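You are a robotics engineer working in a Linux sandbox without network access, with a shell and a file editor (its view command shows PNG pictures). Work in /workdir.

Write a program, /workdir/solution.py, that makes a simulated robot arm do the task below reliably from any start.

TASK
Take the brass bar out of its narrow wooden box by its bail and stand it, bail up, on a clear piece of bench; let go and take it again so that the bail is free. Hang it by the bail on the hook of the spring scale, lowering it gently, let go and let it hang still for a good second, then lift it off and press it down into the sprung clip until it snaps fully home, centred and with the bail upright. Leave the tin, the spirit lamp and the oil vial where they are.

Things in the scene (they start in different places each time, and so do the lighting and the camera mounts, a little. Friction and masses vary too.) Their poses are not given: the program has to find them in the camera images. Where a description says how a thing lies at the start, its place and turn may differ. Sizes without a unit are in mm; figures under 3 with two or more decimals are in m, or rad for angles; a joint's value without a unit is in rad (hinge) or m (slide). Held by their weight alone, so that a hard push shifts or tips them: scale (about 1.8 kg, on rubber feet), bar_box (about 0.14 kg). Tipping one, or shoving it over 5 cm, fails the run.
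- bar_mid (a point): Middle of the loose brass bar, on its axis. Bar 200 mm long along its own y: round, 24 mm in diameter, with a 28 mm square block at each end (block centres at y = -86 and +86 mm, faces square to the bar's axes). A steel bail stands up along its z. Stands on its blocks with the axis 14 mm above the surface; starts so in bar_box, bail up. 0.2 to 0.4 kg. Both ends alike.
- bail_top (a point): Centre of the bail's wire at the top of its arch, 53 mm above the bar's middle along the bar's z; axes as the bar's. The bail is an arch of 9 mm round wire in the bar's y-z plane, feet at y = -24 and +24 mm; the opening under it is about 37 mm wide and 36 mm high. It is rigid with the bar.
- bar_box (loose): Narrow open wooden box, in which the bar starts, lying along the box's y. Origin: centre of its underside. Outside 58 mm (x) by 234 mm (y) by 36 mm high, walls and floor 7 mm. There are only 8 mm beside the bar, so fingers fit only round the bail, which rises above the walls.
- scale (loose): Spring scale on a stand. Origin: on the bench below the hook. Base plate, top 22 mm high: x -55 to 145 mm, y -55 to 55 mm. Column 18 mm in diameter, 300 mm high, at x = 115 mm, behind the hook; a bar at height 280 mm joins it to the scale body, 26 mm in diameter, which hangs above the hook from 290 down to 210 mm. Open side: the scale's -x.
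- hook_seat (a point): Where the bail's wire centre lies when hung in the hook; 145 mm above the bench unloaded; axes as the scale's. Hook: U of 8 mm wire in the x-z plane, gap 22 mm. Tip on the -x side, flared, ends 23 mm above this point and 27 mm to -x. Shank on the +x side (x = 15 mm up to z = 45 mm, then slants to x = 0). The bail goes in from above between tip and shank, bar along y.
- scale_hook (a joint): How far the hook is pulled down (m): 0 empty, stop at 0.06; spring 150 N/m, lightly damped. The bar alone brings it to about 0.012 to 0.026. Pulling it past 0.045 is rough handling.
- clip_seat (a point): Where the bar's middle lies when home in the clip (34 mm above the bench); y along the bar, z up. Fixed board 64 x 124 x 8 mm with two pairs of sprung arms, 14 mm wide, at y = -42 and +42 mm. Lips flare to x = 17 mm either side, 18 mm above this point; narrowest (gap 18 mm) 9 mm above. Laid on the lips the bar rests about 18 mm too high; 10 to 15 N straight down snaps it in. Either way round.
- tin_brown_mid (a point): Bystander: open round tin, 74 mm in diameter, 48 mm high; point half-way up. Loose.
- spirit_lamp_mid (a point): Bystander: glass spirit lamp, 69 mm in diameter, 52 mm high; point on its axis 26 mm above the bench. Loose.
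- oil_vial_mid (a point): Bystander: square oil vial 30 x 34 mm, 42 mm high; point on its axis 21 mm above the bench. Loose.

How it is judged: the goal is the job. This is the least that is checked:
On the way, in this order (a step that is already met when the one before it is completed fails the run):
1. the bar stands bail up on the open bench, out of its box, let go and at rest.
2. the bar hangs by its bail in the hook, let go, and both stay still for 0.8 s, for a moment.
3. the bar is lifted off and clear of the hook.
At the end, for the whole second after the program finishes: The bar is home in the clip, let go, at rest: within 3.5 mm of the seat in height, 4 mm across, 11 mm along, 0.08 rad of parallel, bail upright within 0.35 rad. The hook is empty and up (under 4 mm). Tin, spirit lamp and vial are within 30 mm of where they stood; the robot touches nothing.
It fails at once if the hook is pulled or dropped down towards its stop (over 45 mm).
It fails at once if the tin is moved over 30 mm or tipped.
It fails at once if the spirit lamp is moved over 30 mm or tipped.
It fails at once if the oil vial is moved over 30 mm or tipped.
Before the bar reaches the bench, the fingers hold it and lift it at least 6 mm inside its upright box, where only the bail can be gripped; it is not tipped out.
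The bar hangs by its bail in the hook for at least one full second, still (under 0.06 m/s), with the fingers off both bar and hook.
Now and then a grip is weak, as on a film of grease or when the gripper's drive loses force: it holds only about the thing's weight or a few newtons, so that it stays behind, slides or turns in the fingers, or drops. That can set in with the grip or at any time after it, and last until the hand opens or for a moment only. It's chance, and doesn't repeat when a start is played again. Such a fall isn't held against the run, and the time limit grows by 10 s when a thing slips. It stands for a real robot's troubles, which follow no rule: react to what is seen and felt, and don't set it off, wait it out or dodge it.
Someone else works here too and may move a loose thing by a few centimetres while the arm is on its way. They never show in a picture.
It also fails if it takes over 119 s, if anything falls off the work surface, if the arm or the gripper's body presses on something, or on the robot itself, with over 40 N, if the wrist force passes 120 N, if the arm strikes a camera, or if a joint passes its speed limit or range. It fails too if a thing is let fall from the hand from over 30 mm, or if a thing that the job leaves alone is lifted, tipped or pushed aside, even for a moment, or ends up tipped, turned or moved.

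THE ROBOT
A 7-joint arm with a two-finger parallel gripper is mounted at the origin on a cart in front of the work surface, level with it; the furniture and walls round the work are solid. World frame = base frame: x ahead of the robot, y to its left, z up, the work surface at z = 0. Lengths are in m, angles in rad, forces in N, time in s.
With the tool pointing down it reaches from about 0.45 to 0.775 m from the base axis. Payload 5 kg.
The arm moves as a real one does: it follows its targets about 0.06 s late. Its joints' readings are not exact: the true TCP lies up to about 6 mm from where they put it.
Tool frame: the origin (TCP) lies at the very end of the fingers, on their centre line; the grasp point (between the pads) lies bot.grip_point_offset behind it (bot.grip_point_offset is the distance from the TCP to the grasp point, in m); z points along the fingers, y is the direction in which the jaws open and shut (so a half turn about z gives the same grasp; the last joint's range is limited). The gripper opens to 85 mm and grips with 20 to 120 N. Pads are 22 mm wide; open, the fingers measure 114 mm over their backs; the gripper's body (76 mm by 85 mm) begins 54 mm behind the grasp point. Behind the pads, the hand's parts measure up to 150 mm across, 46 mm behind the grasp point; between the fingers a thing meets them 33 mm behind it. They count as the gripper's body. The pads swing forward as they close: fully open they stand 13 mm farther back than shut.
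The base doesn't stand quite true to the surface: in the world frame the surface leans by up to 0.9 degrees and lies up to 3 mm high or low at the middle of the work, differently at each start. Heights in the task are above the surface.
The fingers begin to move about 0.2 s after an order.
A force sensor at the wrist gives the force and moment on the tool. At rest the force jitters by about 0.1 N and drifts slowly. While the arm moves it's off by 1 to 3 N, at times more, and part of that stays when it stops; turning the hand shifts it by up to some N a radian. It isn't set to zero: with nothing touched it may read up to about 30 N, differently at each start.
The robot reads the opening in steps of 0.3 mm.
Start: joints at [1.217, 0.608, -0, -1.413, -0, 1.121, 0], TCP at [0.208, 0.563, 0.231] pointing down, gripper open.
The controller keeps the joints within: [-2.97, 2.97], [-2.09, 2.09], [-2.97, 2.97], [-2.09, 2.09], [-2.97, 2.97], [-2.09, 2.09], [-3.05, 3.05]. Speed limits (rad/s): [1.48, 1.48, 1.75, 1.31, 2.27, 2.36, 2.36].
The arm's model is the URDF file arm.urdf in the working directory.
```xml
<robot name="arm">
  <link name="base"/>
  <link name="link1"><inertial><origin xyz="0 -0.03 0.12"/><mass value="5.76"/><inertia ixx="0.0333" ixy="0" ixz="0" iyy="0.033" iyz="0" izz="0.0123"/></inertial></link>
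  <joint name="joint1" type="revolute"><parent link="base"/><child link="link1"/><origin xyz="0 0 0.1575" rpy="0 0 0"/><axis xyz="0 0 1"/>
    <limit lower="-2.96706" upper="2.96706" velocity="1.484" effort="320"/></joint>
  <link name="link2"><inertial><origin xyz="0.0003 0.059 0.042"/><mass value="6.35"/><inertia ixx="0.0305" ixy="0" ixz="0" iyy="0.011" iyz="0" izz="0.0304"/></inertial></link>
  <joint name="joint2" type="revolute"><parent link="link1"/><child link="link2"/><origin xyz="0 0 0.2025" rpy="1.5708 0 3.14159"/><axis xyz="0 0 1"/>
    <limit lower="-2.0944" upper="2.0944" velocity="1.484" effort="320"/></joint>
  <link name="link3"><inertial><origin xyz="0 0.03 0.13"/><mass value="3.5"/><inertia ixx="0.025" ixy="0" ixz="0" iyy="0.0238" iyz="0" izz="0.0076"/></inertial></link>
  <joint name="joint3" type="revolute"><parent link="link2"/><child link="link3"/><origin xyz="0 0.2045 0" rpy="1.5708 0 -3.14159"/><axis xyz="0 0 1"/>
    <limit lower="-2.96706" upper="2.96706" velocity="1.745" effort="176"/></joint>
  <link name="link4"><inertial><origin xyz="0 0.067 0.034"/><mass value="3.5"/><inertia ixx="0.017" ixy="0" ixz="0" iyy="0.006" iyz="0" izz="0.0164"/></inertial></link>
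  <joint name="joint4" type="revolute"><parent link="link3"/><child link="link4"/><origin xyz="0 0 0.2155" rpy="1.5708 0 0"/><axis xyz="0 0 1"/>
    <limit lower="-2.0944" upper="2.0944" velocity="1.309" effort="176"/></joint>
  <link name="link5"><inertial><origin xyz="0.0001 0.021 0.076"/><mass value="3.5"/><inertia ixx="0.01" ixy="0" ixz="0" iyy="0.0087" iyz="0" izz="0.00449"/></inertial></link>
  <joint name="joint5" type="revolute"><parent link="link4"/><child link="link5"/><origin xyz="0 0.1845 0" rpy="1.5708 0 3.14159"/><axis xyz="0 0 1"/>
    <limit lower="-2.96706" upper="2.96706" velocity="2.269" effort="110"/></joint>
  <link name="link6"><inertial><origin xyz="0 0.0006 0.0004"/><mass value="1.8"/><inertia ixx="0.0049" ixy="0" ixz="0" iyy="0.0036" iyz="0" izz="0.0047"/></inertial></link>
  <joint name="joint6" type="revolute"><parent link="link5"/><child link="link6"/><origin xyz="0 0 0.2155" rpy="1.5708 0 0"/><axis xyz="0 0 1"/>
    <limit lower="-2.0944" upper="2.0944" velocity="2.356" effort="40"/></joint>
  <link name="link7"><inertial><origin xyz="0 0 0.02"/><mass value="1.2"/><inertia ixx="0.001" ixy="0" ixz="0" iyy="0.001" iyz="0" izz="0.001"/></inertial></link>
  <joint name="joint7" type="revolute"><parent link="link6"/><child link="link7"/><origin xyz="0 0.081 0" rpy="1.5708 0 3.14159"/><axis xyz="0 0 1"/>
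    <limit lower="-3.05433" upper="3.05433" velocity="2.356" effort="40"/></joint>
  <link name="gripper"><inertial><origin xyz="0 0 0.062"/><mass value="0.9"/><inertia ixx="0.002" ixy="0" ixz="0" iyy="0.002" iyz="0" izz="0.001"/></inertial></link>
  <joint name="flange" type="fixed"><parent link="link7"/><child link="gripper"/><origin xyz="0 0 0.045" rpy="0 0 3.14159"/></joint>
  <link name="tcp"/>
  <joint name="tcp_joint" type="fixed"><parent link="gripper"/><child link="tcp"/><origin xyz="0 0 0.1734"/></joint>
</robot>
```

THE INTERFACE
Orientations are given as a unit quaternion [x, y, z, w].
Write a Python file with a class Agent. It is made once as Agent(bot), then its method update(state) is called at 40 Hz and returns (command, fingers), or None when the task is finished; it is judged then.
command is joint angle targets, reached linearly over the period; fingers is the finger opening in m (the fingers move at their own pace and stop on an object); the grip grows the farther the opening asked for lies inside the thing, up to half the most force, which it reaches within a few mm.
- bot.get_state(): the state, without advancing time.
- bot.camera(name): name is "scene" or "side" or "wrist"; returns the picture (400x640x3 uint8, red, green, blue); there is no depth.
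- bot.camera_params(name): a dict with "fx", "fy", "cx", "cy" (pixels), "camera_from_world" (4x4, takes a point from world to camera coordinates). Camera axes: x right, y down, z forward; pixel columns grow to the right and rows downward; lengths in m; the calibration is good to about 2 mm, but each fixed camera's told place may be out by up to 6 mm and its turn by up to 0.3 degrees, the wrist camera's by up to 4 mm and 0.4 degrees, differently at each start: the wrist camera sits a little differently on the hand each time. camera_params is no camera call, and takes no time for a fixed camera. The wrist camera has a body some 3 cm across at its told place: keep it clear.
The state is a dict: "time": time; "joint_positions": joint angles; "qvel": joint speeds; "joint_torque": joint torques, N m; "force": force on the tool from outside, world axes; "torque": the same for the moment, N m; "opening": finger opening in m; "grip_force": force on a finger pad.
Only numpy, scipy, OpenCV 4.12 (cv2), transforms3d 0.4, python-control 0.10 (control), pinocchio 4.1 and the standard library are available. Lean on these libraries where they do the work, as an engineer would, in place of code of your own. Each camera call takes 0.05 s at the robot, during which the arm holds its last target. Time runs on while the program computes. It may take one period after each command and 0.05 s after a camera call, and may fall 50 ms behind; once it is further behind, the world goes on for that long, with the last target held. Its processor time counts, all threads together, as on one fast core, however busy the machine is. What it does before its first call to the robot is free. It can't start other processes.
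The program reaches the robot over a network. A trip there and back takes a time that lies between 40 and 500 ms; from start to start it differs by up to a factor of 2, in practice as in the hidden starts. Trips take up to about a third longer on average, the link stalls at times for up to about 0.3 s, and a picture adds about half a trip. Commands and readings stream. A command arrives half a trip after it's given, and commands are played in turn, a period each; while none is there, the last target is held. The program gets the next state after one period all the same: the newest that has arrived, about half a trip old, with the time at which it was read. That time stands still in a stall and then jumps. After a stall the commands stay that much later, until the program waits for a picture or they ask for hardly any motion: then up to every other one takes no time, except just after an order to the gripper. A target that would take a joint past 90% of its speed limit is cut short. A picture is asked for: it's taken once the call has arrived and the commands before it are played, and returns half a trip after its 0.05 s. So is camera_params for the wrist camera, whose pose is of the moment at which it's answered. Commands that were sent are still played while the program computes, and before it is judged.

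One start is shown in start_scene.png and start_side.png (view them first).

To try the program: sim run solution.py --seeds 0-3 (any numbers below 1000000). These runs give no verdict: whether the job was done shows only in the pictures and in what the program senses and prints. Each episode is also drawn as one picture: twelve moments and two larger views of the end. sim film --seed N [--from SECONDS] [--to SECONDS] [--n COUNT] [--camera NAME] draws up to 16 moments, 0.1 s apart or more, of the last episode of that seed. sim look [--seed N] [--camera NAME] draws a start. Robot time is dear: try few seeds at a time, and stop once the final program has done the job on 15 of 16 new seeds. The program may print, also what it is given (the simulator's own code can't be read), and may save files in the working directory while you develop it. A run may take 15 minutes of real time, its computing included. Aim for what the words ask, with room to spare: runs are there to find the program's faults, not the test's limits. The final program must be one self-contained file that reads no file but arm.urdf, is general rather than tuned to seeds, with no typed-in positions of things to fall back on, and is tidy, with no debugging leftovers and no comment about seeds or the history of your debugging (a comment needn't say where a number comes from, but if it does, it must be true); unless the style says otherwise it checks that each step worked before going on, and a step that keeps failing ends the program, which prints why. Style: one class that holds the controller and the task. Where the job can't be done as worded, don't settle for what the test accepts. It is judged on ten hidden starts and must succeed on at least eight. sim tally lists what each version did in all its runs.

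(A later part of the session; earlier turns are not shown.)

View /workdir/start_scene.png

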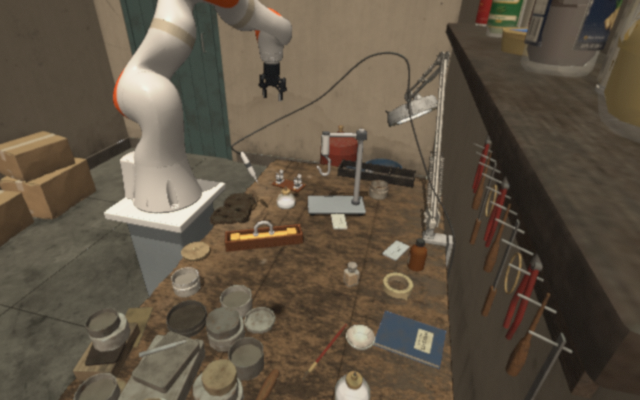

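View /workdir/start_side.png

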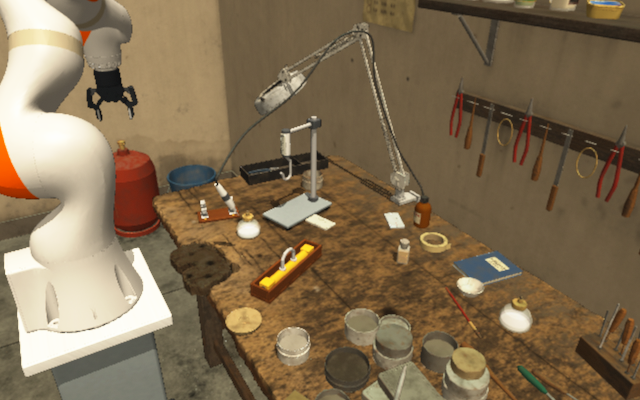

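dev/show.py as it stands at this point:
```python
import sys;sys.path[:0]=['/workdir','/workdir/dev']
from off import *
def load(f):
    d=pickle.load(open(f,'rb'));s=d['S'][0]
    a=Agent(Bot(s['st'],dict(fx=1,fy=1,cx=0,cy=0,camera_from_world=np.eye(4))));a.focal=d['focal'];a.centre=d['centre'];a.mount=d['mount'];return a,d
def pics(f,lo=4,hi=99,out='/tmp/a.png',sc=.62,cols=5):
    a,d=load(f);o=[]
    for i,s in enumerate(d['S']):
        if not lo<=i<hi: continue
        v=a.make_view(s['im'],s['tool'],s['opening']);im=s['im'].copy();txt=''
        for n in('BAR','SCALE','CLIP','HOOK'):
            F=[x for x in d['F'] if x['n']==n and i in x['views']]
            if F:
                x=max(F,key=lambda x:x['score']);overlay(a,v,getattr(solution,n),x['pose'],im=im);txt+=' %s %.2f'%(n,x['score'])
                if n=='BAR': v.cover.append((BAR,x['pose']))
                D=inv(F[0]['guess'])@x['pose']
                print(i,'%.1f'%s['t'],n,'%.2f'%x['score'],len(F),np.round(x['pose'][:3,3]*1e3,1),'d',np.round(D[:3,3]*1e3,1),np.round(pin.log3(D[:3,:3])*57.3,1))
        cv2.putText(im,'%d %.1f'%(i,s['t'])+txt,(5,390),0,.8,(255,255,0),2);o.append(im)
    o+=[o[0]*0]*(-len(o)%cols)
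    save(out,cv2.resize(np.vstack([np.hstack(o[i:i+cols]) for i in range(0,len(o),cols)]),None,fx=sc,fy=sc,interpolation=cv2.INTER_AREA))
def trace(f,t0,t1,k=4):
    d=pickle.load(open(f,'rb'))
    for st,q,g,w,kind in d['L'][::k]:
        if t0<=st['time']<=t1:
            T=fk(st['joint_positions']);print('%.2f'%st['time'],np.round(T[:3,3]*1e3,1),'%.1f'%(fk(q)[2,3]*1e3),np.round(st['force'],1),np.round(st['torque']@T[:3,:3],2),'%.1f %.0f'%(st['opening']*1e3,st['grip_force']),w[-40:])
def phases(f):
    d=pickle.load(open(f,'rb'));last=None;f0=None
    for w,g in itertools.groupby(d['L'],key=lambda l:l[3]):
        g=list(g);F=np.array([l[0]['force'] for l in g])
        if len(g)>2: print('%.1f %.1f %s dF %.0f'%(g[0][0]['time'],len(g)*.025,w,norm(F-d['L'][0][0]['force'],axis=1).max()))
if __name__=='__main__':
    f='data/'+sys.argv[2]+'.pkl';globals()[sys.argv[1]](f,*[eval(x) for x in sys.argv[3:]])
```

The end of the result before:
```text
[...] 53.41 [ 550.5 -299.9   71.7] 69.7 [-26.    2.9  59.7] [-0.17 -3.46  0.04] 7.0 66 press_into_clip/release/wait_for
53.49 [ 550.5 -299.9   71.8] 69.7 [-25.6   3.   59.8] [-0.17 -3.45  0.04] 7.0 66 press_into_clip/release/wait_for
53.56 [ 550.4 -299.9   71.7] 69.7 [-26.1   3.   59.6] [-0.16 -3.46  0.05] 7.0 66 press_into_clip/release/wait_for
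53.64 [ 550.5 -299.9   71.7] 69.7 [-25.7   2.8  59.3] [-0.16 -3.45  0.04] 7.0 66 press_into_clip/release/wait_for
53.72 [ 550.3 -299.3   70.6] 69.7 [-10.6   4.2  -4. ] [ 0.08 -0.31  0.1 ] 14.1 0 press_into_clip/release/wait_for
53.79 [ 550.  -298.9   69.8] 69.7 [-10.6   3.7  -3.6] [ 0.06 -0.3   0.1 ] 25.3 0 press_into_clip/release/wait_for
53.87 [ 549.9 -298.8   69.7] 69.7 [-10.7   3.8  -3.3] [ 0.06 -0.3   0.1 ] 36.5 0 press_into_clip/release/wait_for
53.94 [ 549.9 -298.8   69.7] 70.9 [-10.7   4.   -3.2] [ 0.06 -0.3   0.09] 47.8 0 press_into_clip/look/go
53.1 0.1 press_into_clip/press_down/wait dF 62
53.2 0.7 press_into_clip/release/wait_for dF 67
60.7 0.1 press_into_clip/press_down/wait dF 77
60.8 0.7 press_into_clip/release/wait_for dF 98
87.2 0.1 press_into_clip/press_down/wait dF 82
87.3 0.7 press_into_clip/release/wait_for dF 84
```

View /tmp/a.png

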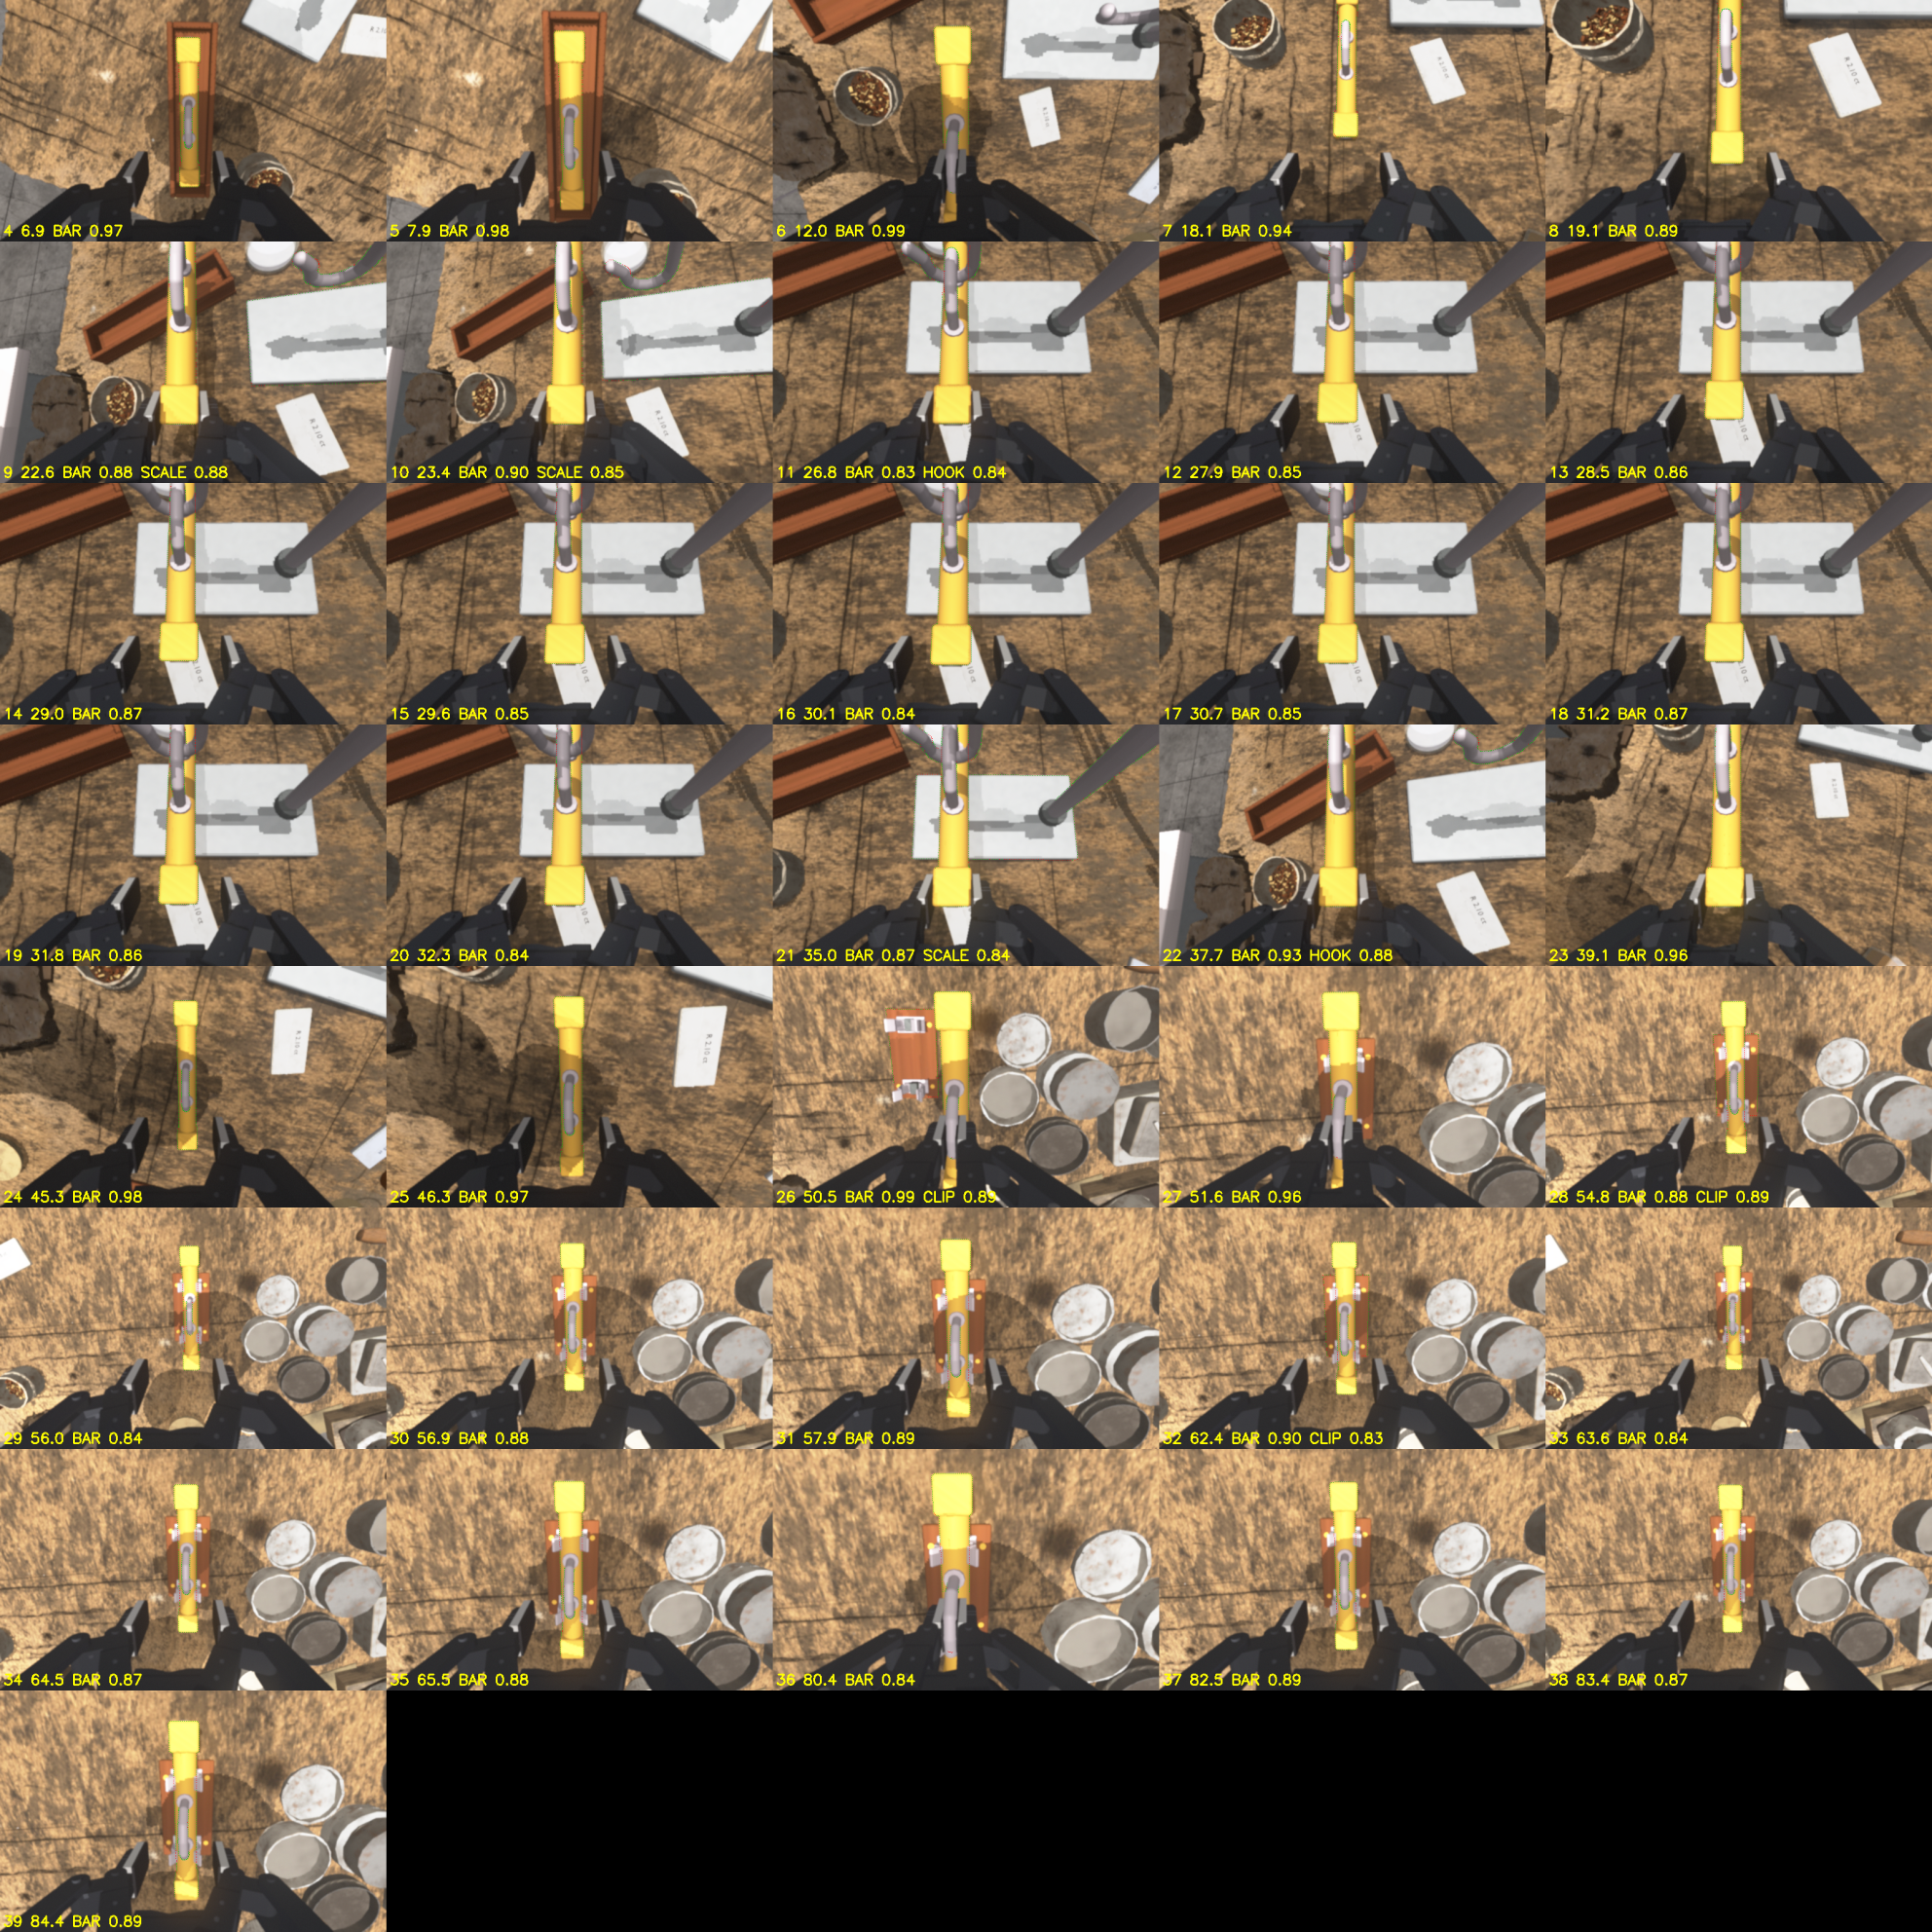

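```bash
cd /workdir; for r in r18834830 r18844328 r18825276 r18876452; do echo $r; python dev/show.py pics $r | awk '/SCALE/{c++} c>=1&&c<=3' | head -18; python - <<E
import pickle,numpy as np
d=pickle.load(open('data/$r.pkl','rb'));print(np.round(np.array(d['bench'])*1e3,1).tolist())
E
done; python dev/show.py phases r18825276
```

```text
r18834830
13 32.0 SCALE 0.76 2 [628.3 -31.4   0.6] d [ 0.1 -4.8  0.6] [ 0.3  0.3 -0.2]
14 33.0 BAR 0.97 1 [564.6 -37.4 130. ] d [ 0.  0. -0.] [-0.1 -0.   0. ]
14 33.0 SCALE 0.81 2 [627.7 -30.4  -3.4] d [-0.5  1.1 -4.1] [-0.9  0.3 -0. ]
15 36.3 BAR 0.78 1 [628.4 -29.6  70.6] d [0.  0.1 0.6] [-0.3  0.1  0. ]
15 36.3 HOOK 0.59 2 [626.9 -31.  -25.5] d [ -0.6  -0.3 -22. ] [ 0. -0.  0.]
16 37.4 BAR 0.87 2 [627.9 -31.4  76.2] d [0.6 1.7 5.6] [-0.3 -0.1 -0.2]
17 38.0 BAR 0.84 2 [628.4 -33.5  77.4] d [-0.3  2.2  1.3] [2.  0.2 0.1]
18 38.5 BAR 0.84 2 [628.4 -34.3  77.1] d [ 0.1  0.8 -0.3] [ 1.3 -0.1 -0. ]
19 39.1 BAR 0.84 2 [628.2 -32.9  76.2] d [ 0.1 -1.4 -0.8] [-1.3  0.  -0. ]
20 39.7 BAR 0.84 2 [628.1 -31.7  76.1] d [-0.1 -1.2  0. ] [-1.4  0.1  0. ]
21 40.3 BAR 0.85 2 [628.1 -31.9  76.7] d [0.  0.2 0.6] [-0.2 -0.1 -0.1]
22 40.8 BAR 0.84 2 [628.2 -32.8  77. ] d [-0.   0.9  0.3] [ 0.9 -0.   0. ]
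23 43.3 BAR 0.83 1 [628.4 -29.   95. ] d [ 0.2 -0.2 -0.5] [ 0.7 -0.2  0.1]
23 43.3 SCALE 0.75 2 [627.7 -31.   -1.4] d [-0.  -0.6  2.1] [ 0.6 -0.2 -0.5]
24 45.8 BAR 0.90 1 [519.  -38.9 127.7] d [ 0.  -0.1 -0.8] [0.8 0.  0. ]
24 45.8 HOOK 0.81 2 [628.1 -31.8  -0.1] d [ 0.3 -0.8  1.3] [ 0.  0. -0.]
25 48.4 BAR 0.97 1 [567.8 216.2 110.4] d [-0.1  0.2  0.2] [0.1 0.1 0. ]
26 53.6 BAR 0.96 2 [566.5 219.8  16.1] d [ 2.5 -3.3  0.9] [ 0.1 -0.5  0.2]
[[434.2, -245.9, 3.8], [664.0, -216.0, 0.8], [628.3, -31.4, 0.6], [627.7, -30.4, -3.4], [627.7, -31.0, -1.4], [568.0, 216.0, 1.2]]
r18844328
9 20.8 SCALE 0.90 2 [643.8  21.9  -2.9] d [ 17.1 -14.1  -2.9] [ 0.  -0.3 -0.4]
10 21.5 BAR 0.90 1 [533.5  16.8 125.5] d [ 0.1 -0.  -0.1] [ 0.3 -0.1 -0. ]
10 21.5 SCALE 0.75 2 [643.8  20.2   2. ] d [-0.  -1.7  4.9] [ 0.1 -0.5  0.1]
11 22.4 BAR 0.90 1 [577.4  16.6 130.2] d [0.  0.2 0.1] [ 0.  -0.1  0. ]
11 22.4 SCALE 0.79 2 [643.1  23.4  -2.4] d [-0.6  3.2 -4.4] [0.  0.5 0.2]
12 25.9 BAR 0.87 1 [642.6  23.1  65.8] d [0.1 0.1 0.6] [-0.7  0.  -0.1]
12 25.9 HOOK 0.76 2 [642.4  22.5 -28.9] d [ -0.8  -0.9 -26.4] [ 0. -0.  0.]
13 26.9 BAR 0.88 2 [642.2  21.7  70. ] d [0.5 1.3 4.2] [0.  0.4 0. ]
14 27.4 BAR 0.89 2 [642.1  20.2  70.3] d [0.2 1.5 0.3] [ 1.1 -0.3  0.4]
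15 27.9 BAR 0.88 2 [642.2  20.6  70. ] d [-0.2 -0.4 -0.3] [-0.   0.2 -0.7]
16 28.4 BAR 0.90 2 [642.2  21.5  69.5] d [-0.  -0.9 -0.5] [-0.6  0.1  0.6]
17 30.9 BAR 0.87 1 [642.8  22.9  96.9] d [-0.2  0.2  0.3] [ 0.1 -0.1 -0.2]
[[470.4, -246.0, -0.6], [504.0, 8.0, 0.8], [643.8, 21.9, -2.9], [643.8, 20.2, 2.0], [643.1, 23.4, -2.4], [643.1, 23.4, -0.3], [456.0, 136.0, -0.3]]
r18825276
9 25.9 SCALE 0.83 2 [608.6  51.5  -5.1] d [-18.6  12.   -5.1] [-0.  -0.5 -0.3]
10 26.7 BAR 0.93 1 [501.1  78.7 123. ] d [-0.  -0.  -0.1] [-0.1 -0.   0. ]
10 26.7 SCALE 0.83 2 [608.8  50.3  -4.7] d [ 0.5 -1.1  0.4] [ 0.  -0.  -0.2]
11 27.6 BAR 0.92 1 [544.9  66.7 123.8] d [-0.1  0.   0. ] [-0.1  0.1  0. ]
11 27.6 SCALE 0.85 2 [607.6  51.7  -4.4] d [-1.4  1.   0.3] [0.1 0.  0.2]
12 30.6 BAR 0.84 1 [606.7  51.5  71.1] d [-0.2 -0.3 -1.3] [-0.2  0.   0.1]
12 30.6 HOOK 0.75 2 [607.6  51.  -23.3] d [ -0.1  -0.7 -18.9] [ 0. -0.  0.]
13 31.8 BAR 0.88 2 [606.6  49.9  76.5] d [ 0.4 -1.6  5.4] [-0.9 -0.4 -0.6]
14 32.3 BAR 0.88 2 [606.1  48.2  77.3] d [-0.1 -1.8  0.8] [-1.7  0.1  0.3]
15 32.9 BAR 0.87 2 [606.   48.3  76.9] d [-0.1  0.1 -0.4] [-0.2  0.1 -0.3]
16 33.4 BAR 0.88 2 [606.4  49.7  76.5] d [ 0.   1.4 -0.4] [ 1.3 -0.1  0.2]
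17 35.8 BAR 0.87 1 [606.7  51.9  94.3] d [-0.   0.1 -0.3] [-0.4  0.1 -0.1]
[[497.3, 193.3, -1.5], [600.0, -136.0, -0.5], [608.6, 51.5, -5.1], [608.8, 50.3, -4.7], [607.6, 51.7, -4.4], [608.3, 51.1, -2.8], [600.0, -136.0, -3.3]]
r18876452
9 22.6 SCALE 0.88 2 [649.2 123.2   5.8] d [-2.  -8.9  5.8] [-0.6 -0.2 -0. ]
10 23.4 BAR 0.90 1 [584.1 125.4 134.8] d [0.1 0.  0.3] [-0.1 -0.1  0. ]
10 23.4 SCALE 0.85 2 [649.5 123.7   6.4] d [0.3 0.5 0.6] [ 0. -0.  0.]
11 26.8 BAR 0.83 1 [649.  123.9  68.1] d [ -0.3  -0.4 -10. ] [-1.3  0.6  0. ]
11 26.8 HOOK 0.84 2 [649.8 123.7 -25.4] d [  0.1   0.4 -31.7] [-0.  0.  0.]
12 27.9 BAR 0.85 2 [648.8 124.6  75.1] d [-0.2  0.4  7. ] [-2.2  0.  -0.1]
13 28.5 BAR 0.86 2 [648.8 127.2  73.3] d [-0.   2.8 -1.6] [ 1.9 -0.1 -0.1]
14 29.0 BAR 0.87 2 [648.8 126.9  74.1] d [-0.  -0.4  0.8] [-0.1  0.1  0.1]
15 29.6 BAR 0.85 2 [648.8 125.   75.2] d [ 0.1 -1.9  1.1] [-1.4  0.  -0.1]
16 30.1 BAR 0.84 2 [648.8 124.   75.2] d [ 0.  -0.9 -0.1] [-1. -0. -0.]
17 30.7 BAR 0.85 2 [648.8 125.3  74.1] d [-0.1  1.3 -1. ] [ 0.7 -0.1  0.1]
18 31.2 BAR 0.87 2 [648.8 126.5  74.1] d [0.  1.2 0.1] [ 1.2 -0.   0. ]
19 31.8 BAR 0.86 2 [648.8 125.8  74.4] d [-0.  -0.6  0.3] [-0.2  0.1 -0. ]
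20 32.3 BAR 0.84 2 [648.8 125.   74.8] d [ 0.1 -0.9  0.4] [-0.6  0.  -0.1]
21 35.0 BAR 0.87 1 [648.8 125.3 104.7] d [-0.3  0.6 -0.7] [-0.1 -0.   0.1]
21 35.0 SCALE 0.84 2 [648.8 127.2   1.6] d [-0.8  3.6 -4.7] [ 0.5  0.5 -0.3]
22 37.7 BAR 0.93 1 [539.4 129.3 130.6] d [-0.1 -0.  -0.5] [-0.   0.1 -0.1]
22 37.7 HOOK 0.88 2 [649.1 126.7   2.5] d [ 0.3 -0.5  0.9] [0. 0. 0.]
[[459.7, 191.2, 4.6], [536.0, 24.0, 4.4], [649.2, 123.2, 5.8], [649.5, 123.7, 6.4], [648.8, 127.2, 1.6], [536.0, -72.0, 2.2]]
0.1 1.2 survey/look/go dF 8
1.3 0.6 survey/look/go dF 9
2.3 0.6 survey/look/go dF 6
3.3 0.6 survey/look/go dF 6
4.3 1.3 stand_on_bench/take/look/go dF 10
6.4 0.7 stand_on_bench/take/look/go dF 7
7.4 0.8 stand_on_bench/take/close_on/go dF 3
8.6 0.2 stand_on_bench/take/close_on/settle/wait_for dF 2
8.7 0.8 stand_on_bench/take/close_on/wait_for dF 6
9.6 2.8 stand_on_bench/put_down/check_hold/look/go dF 7
12.4 0.9 stand_on_bench/put_down/go dF 7
13.7 0.2 stand_on_bench/put_down/feel/settle/wait_for dF 4
13.9 0.2 stand_on_bench/put_down/feel/wait dF 4
14.1 2.7 stand_on_bench/put_down/press_down dF 3
16.8 0.1 stand_on_bench/put_down/press_down/wait dF 11
16.9 0.7 stand_on_bench/put_down/release/wait_for dF 22
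17.5 0.2 stand_on_bench/put_down/feel/wait dF 1
17.8 1.4 hang/take/look/go dF 7
19.2 0.7 hang/take/look/go dF 5
20.2 0.7 hang/take/close_on/go dF 2
21.3 0.2 hang/take/close_on/settle/wait_for dF 1
21.5 0.8 hang/take/close_on/wait_for dF 11
22.3 3.3 hang/check_hold/look/go dF 8
25.6 0.3 hang/check_hold/look/go dF 4
26.4 0.4 hang/check_hold/look/go dF 7
27.2 2.7 hang/check_hold/look/go dF 4
30.3 0.6 hang/release/wait_for dF 2
31.2 0.2 let_hang/wait dF 1
31.4 0.2 let_hang/wait dF 1
32.0 0.2 let_hang/wait dF 1
32.5 0.2 let_hang/wait dF 1
33.0 0.3 lift_off/close_on/go dF 1
33.8 0.2 lift_off/close_on/settle/wait_for dF 2
33.9 0.8 lift_off/close_on/wait_for dF 1
34.7 0.7 lift_off/leave_hook/check_hold/look/go dF 2
35.4 2.1 lift_off/leave_hook/check_hold/look/go dF 3
37.9 2.9 lift_off/put_down/check_hold/look/go dF 8
41.3 1.0 lift_off/put_down/go dF 4
42.7 0.2 lift_off/put_down/feel/settle/wait_for dF 3
42.9 0.2 lift_off/put_down/feel/wait dF 2
43.1 1.8 lift_off/put_down/press_down dF 4
44.9 0.1 lift_off/put_down/press_down/wait dF 14
45.0 0.6 lift_off/put_down/release/wait_for dF 26
45.6 0.2 lift_off/put_down/feel/wait dF 2
45.8 1.5 press_into_clip/take/look/go dF 7
47.3 0.7 press_into_clip/take/look/go dF 3
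48.4 0.7 press_into_clip/take/close_on/go dF 2
49.5 0.2 press_into_clip/take/close_on/settle/wait_for dF 2
49.7 0.8 press_into_clip/take/close_on/wait_for dF 3
50.5 1.6 press_into_clip/carry_to_clip/check_hold/look/go dF 5
52.1 0.7 press_into_clip/carry_to_clip/check_hold/look/go dF 7
53.2 0.3 press_into_clip/go dF 4
53.9 0.2 press_into_clip/feel/settle/wait_for dF 4
54.1 0.2 press_into_clip/feel/wait dF 4
54.3 0.9 press_into_clip/go dF 9
55.1 1.2 press_into_clip/press_down dF 22
56.4 0.1 press_into_clip/press_down/wait dF 31
56.5 0.7 press_into_clip/release/wait_for dF 32
57.1 0.5 press_into_clip/look/go dF 8
```

```bash
cd /workdir; python dev/show.py trace r18876452 23.3 27.8 3; cat > /tmp/t.py <<'E'
import sys;sys.path.insert(0,'dev')
from show import *
items=[]
for r in 'r18427279 r18834830 r18844328 r18825276 r18876452'.split():
    a,d=load('data/%s.pkl'%r);g=[]
    for i in sorted({x['views'][0] for x in d['F'] if x['n']=='SCALE' and len(x['views'])==1}):
        s=d['S'][i];b=lambda n:max([x for x in d['F'] if x['n']==n and i in x['views']],key=lambda x:x['score'])['pose']
        v=a.make_view(s['im'],s['tool'],s['opening']);v.cover.append((BAR,b('BAR')));g.append((v,b('SCALE')))
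    items.append((a,g[-3:]))
def model(p):
    c,th,rc,rh,tx,tz,kz,zt=p
    plate=np.vstack([box((-55,145),(-55+c,55-c),(22-th+c,22-c)),box((-55+c,145-c),(-55,55),(22-th+c,22-c)),box((-55+c,145-c),(-55+c,55-c),(22-th,22))])
    return made_of(PLATE,[plate])+STAND[1:2]+made_of(STEEL,[rod((115,0,z),(115,0,z+57),rc) for z in (36,93,150,207)])+made_of(STEEL,wire([(0,0,zt),(15,0,190)]+[(15*np.cos(a),0,151.5-15*np.sin(a)) for a in np.linspace(0,np.pi,7)]+[(-15,0,kz),(tx,0,tz)],rh))+SCALE_HEAD
sp=(.01,.01,.005,.01,.01,.1)
def cost(p,pr=False):
    m=model(p);e=[]
    for a,g in items:
        T,sc=a.fit(m,g[1][1],[v for v,_ in g[:2]],sp,(6,4,2,2,2))
        for v,_ in g[:2]:
            _,px,n,mat=a.outline(v,m,T,a.covered(v));miss,sh=a.edges(v,px,n,mat,2);e.append(np.mean(np.minimum(miss**2,1.5)))
        if pr: print(np.round(apply(T,(0,0,.145))*1e3,1),'%.2f'%sc,[np.round((apply(a.fit(m,T,[v],sp)[0],(0,0,.145))-apply(T,(0,0,.145)))*1e3,1) for v,_ in g],np.round(a.fit(m,T,[v for v,_ in g],sp)[0][:3,3]*1e3,1))
    return np.mean(e)
p=np.array([.01,8,9,4,-23,164,155,205]);best=cost(p,True);print(best)
for it in range(3):
    for k,h in enumerate([.6,1.5,.2,.15,.6,.6,1,2]):
        for sg in(1,-1):
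            while True:
                q=p.copy();q[k]+=sg*h/(1+it*.5);c=cost(q)
                if c<best-2e-4:p,best=q,c
                else:break
    print(p,best)
cost(p,True)
o=[]
for a,g in items[:4]:
    T,sc=a.fit(model(p),g[1][1],[v for v,_ in g[:2]],sp);o.append(overlay(a,g[1][0],model(p),T,2)[:500])
save('/tmp/a.png',np.vstack([np.hstack(o[:2]),np.hstack(o[2:])]))
E
OMP_NUM_THREADS=1 python /tmp/t.py
```

View /tmp/a.png

```text
23.54 [581.9  41.7 131.3] 131.5 [-10.2  -2.7  -7.7] [-0.26 -1.27  0.16] 26.7 59 hang/check_hold/look/go
23.62 [581.9  41.7 131.3] 131.5 [-10.1  -2.6  -7.8] [-0.25 -1.28  0.17] 26.7 59 hang/check_hold/look/go
23.69 [581.9  41.7 131.3] 131.5 [-10.2  -2.7  -7.8] [-0.25 -1.27  0.17] 26.7 59 hang/check_hold/look/go
23.77 [581.9  41.7 131.3] 131.6 [-10.   -2.5  -7.6] [-0.25 -1.28  0.17] 26.7 59 hang/check_hold/look/go
23.84 [581.9  41.7 131.3] 131.7 [-10.1  -2.4  -7.7] [-0.24 -1.27  0.17] 26.7 59 hang/check_hold/look/go
23.91 [582.2  41.8 131.4] 131.7 [-10.2  -2.6  -7.8] [-0.22 -1.28  0.17] 26.7 59 hang/check_hold/look/go
23.98 [583.4  41.9 131.4] 131.7 [-11.   -2.8  -8. ] [-0.2  -1.28  0.16] 26.7 59 hang/check_hold/look/go
24.07 [586.5  41.9 131.5] 131.7 [-9.5 -2.4 -7.2] [-0.21 -1.28  0.16] 26.7 59 hang/check_hold/look/go
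24.14 [590.6  41.9 131.5] 131.3 [-9.1 -2.4 -7.7] [-0.24 -1.28  0.17] 26.7 59 hang/check_hold/look/go
24.22 [595.   41.9 131.6] 130.3 [-9.9 -2.2 -8.1] [-0.25 -1.27  0.17] 26.7 59 hang/check_hold/look/go
24.28 [599.   41.9 131.6] 128.7 [-10.3  -2.6  -7.6] [-0.26 -1.28  0.17] 26.7 59 hang/check_hold/look/go
24.37 [604.   41.8 131.5] 126.4 [-9.9 -2.4 -7.7] [-0.25 -1.26  0.17] 26.7 59 hang/check_hold/look/go
24.44 [608.4  41.8 131. ] 123.8 [-9.5 -2.5 -8.1] [-0.25 -1.26  0.17] 26.7 59 hang/check_hold/look/go
24.51 [612.3  41.7 130.1] 121.0 [-10.   -2.   -8.1] [-0.27 -1.25  0.17] 26.7 59 hang/check_hold/look/go
24.59 [616.8  41.6 128.2] 118.1 [-9.8 -2.  -8.3] [-0.27 -1.26  0.17] 26.7 59 hang/check_hold/look/go
24.67 [620.6  41.6 125.9] 115.0 [-9.7 -1.6 -8.6] [-0.25 -1.26  0.17] 26.7 59 hang/check_hold/look/go
24.74 [624.2  41.5 123.2] 111.8 [-9.  -2.4 -8.3] [-0.21 -1.28  0.17] 26.7 59 hang/check_hold/look/go
24.81 [627.3  41.5 120.7] 108.7 [-9.6 -3.  -6.9] [-0.17 -1.28  0.16] 26.7 59 hang/check_hold/look/go
24.89 [631.1  41.5 117.5] 105.7 [-9.4 -3.  -6. ] [-0.13 -0.83  0.16] 26.7 59 hang/check_hold/look/go
24.97 [634.5  41.5 114.3] 103.0 [-10.   -4.8 -12.8] [-0.24 -2.29  0.19] 26.7 60 hang/check_hold/look/go
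25.03 [637.3  41.5 111.5] 100.7 [-10.   -4.6 -11.1] [ 0.03 -1.75  0.13] 26.7 60 hang/check_hold/look/go
25.11 [640.4  41.5 108.4] 98.6 [-10.   -4.   -8.3] [ 0.12 -1.33  0.13] 26.7 60 hang/check_hold/look/go
25.19 [643.8  41.4 105.1] 96.7 [-10.   -2.1  -7.6] [ 0.22 -1.15  0.12] 26.7 60 hang/check_hold/look/go
25.26 [646.   41.2 102.8] 94.9 [-10.5  -2.   -8. ] [ 0.26 -1.14  0.13] 26.7 60 hang/check_hold/look/go
25.32 [647.3  41.  100.8] 93.0 [-10.3  -3.   -7.8] [ 0.28 -1.12  0.13] 26.7 60 hang/check_hold/look/go
25.42 [648.   41.   98.3] 91.1 [-10.2  -2.2  -7.4] [ 0.34 -1.05  0.11] 26.7 60 hang/check_hold/look/go
25.49 [648.1  41.   96.4] 89.2 [-10.7  -2.7  -6.9] [ 0.34 -0.99  0.1 ] 26.7 60 hang/check_hold/look/go
25.56 [648.1  41.   94.7] 87.4 [-10.   -3.1  -6.9] [ 0.35 -0.94  0.1 ] 26.7 60 hang/check_hold/look/go
25.64 [648.1  41.   92.7] 85.5 [-10.   -2.4  -6.7] [ 0.35 -0.87  0.1 ] 26.7 61 hang/check_hold/look/go
25.71 [648.1  40.9  91. ] 83.6 [-9.9 -2.3 -6.2] [ 0.36 -0.82  0.09] 26.7 61 hang/check_hold/look/go
25.79 [648.1  40.9  88.9] 81.7 [-10.5  -2.4  -5.7] [ 0.36 -0.76  0.1 ] 26.7 61 hang/check_hold/look/go
25.87 [648.1  40.9  87.1] 79.9 [-10.1  -2.5  -5.6] [ 0.37 -0.69  0.08] 26.7 61 hang/check_hold/look/go
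25.93 [648.1  40.9  85.4] 78.0 [-10.4  -2.7  -5. ] [ 0.39 -0.63  0.08] 26.7 61 hang/check_hold/look/go
26.00 [648.2  40.9  83.8] 76.3 [-10.9  -2.1  -4.1] [ 0.4  -0.59  0.09] 26.7 61 hang/check_hold/look/go
26.09 [648.2  40.9  81.5] 75.1 [-10.4  -2.4  -4.5] [ 0.41 -0.52  0.08] 26.7 61 hang/check_hold/look/go
26.17 [648.2  40.9  79.6] 74.6 [-10.   -1.7  -4.1] [ 0.41 -0.47  0.08] 26.7 61 hang/check_hold/look/go
26.24 [648.2  40.9  77.8] 74.5 [-10.4  -1.9  -4.1] [ 0.42 -0.4   0.07] 26.7 61 hang/check_hold/look/go
26.32 [648.2  40.9  76.2] 74.5 [-10.8  -2.1  -4.2] [ 0.4  -0.38  0.08] 26.7 61 hang/check_hold/look/go
26.38 [648.2  40.9  75.2] 74.5 [-10.9  -1.9  -4.4] [ 0.42 -0.35  0.08] 26.7 61 hang/release/wait_for
26.84 [648.2  40.9  74.5] 74.5 [-10.9  -2.1  -3.7] [ 0.47 -0.33  0.06] 26.7 61 hang/release/wait_for
26.91 [648.2  40.9  74.5] 74.5 [-10.9  -2.   -3.8] [ 0.47 -0.33  0.06] 26.7 61 hang/release/wait_for
26.99 [648.2  40.9  74.5] 74.5 [-10.9  -2.1  -3.6] [ 0.46 -0.32  0.07] 26.7 61 hang/release/wait_for
27.07 [648.2  40.9  74.5] 74.5 [-10.8  -2.1  -3.7] [ 0.46 -0.33  0.06] 26.7 61 hang/release/wait_for
27.13 [648.2  40.9  74.5] 74.5 [-10.7  -1.9  -3.7] [ 0.46 -0.32  0.06] 26.7 61 hang/release/wait_for
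27.20 [648.2  40.9  74.5] 74.5 [-10.   -2.6  -5.3] [ 0.31 -0.68  0.12] 29.2 0 hang/release/wait_for
27.28 [648.2  40.8  74.5] 74.5 [-10.1  -2.4  -5.1] [ 0.32 -0.68  0.11] 41.0 0 hang/release/wait_for
27.36 [648.2  40.8  74.4] 74.5 [-10.2  -2.6  -5. ] [ 0.33 -0.68  0.12] 52.3 0 let_hang/wait
27.44 [648.2  40.8  74.4] 74.5 [-10.2  -2.6  -5.2] [ 0.32 -0.68  0.11] 61.8 0 let_hang/wait
27.52 [648.2  40.8  74.4] 74.5 [-10.3  -2.6  -5. ] [ 0.32 -0.68  0.12] 62.1 0 let_hang/look
[ 580.7 -114.6  146.1] 0.65 [array([ 0.9, -2.6, -2.7]), array([ 0.3, -0.6, -1.7]), array([-0.2, -0.6, -1.9])] [ 582.  -112.4   -0.4]
[629.  -30.3 142.9] 0.61 [array([ 0.9, -0.1, -0.4]), array([ 0.1,  1.8, -1.6]), array([-0.3, -0.5,  0.8])] [627.9 -31.2  -1.3]
[642.1  21.5 144.3] 0.68 [array([-0.4, -2. ,  3. ]), array([ 0.3,  1.5, -1.9]), array([-0.4,  0. ,  0.3])] [643.2  22.9  -0.2]
[605.9  50.9 142.2] 0.59 [array([ 1.3, -0.5, -1.4]), array([ 0.4,  0.9, -1.6]), array([ 0.1, -0.5, -0. ])] [608.1  50.5  -2.2]
[648.6 124.7 151.1] 0.81 [array([-0.2, -0.1,  0. ]), array([0.2, 0.4, 0.4]), array([ 0.7,  2.6, -4.4])] [648.8 126.4   2.3]
0.7127188872873009
[  4.21   8.     9.2    4.   -23.   164.   154.   205.  ] 0.5708306158172821
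[  3.81   8.     9.2    4.   -22.6  164.   154.   205.  ] 0.5670978150575359
[  4.11   8.     9.2    4.   -22.9  164.3  153.5  205.  ] 0.5539535410844081
[ 580.1 -113.8  147.7] 0.78 [array([-0.3, -0.7,  0.2]), array([-0. ,  0.3,  0.3]), array([-0.1, -0. , -0.2])] [ 581.9 -111.8    2.7]
[628.7 -32.5 146.7] 0.87 [array([ 0.3,  0.3, -0.8]), array([-0. ,  0.9, -0.7]), array([0.1, 0.6, 0.1])] [627.9 -31.4   1.7]
[641.7  19.7 147.2] 0.89 [array([ 0.3,  0.3, -0.9]), array([ 0. ,  0.7, -0.4]), array([-0. ,  0.6,  0.4])] [643.3  22.7   2.4]
[605.3  49.8 144.8] 0.70 [array([ 0.4, -0.9, -0.6]), array([-0.,  0.,  0.]), array([ 0.3, -0.6,  0.8])] [608.1  50.7   0.6]
[648.8 125.3 150. ] 0.83 [array([ 0.4,  0.5, -1.1]), array([ 0.2,  1.2, -1. ]), array([ 0.4,  0.7, -0.2])] [648.9 126.8   4.6]
```

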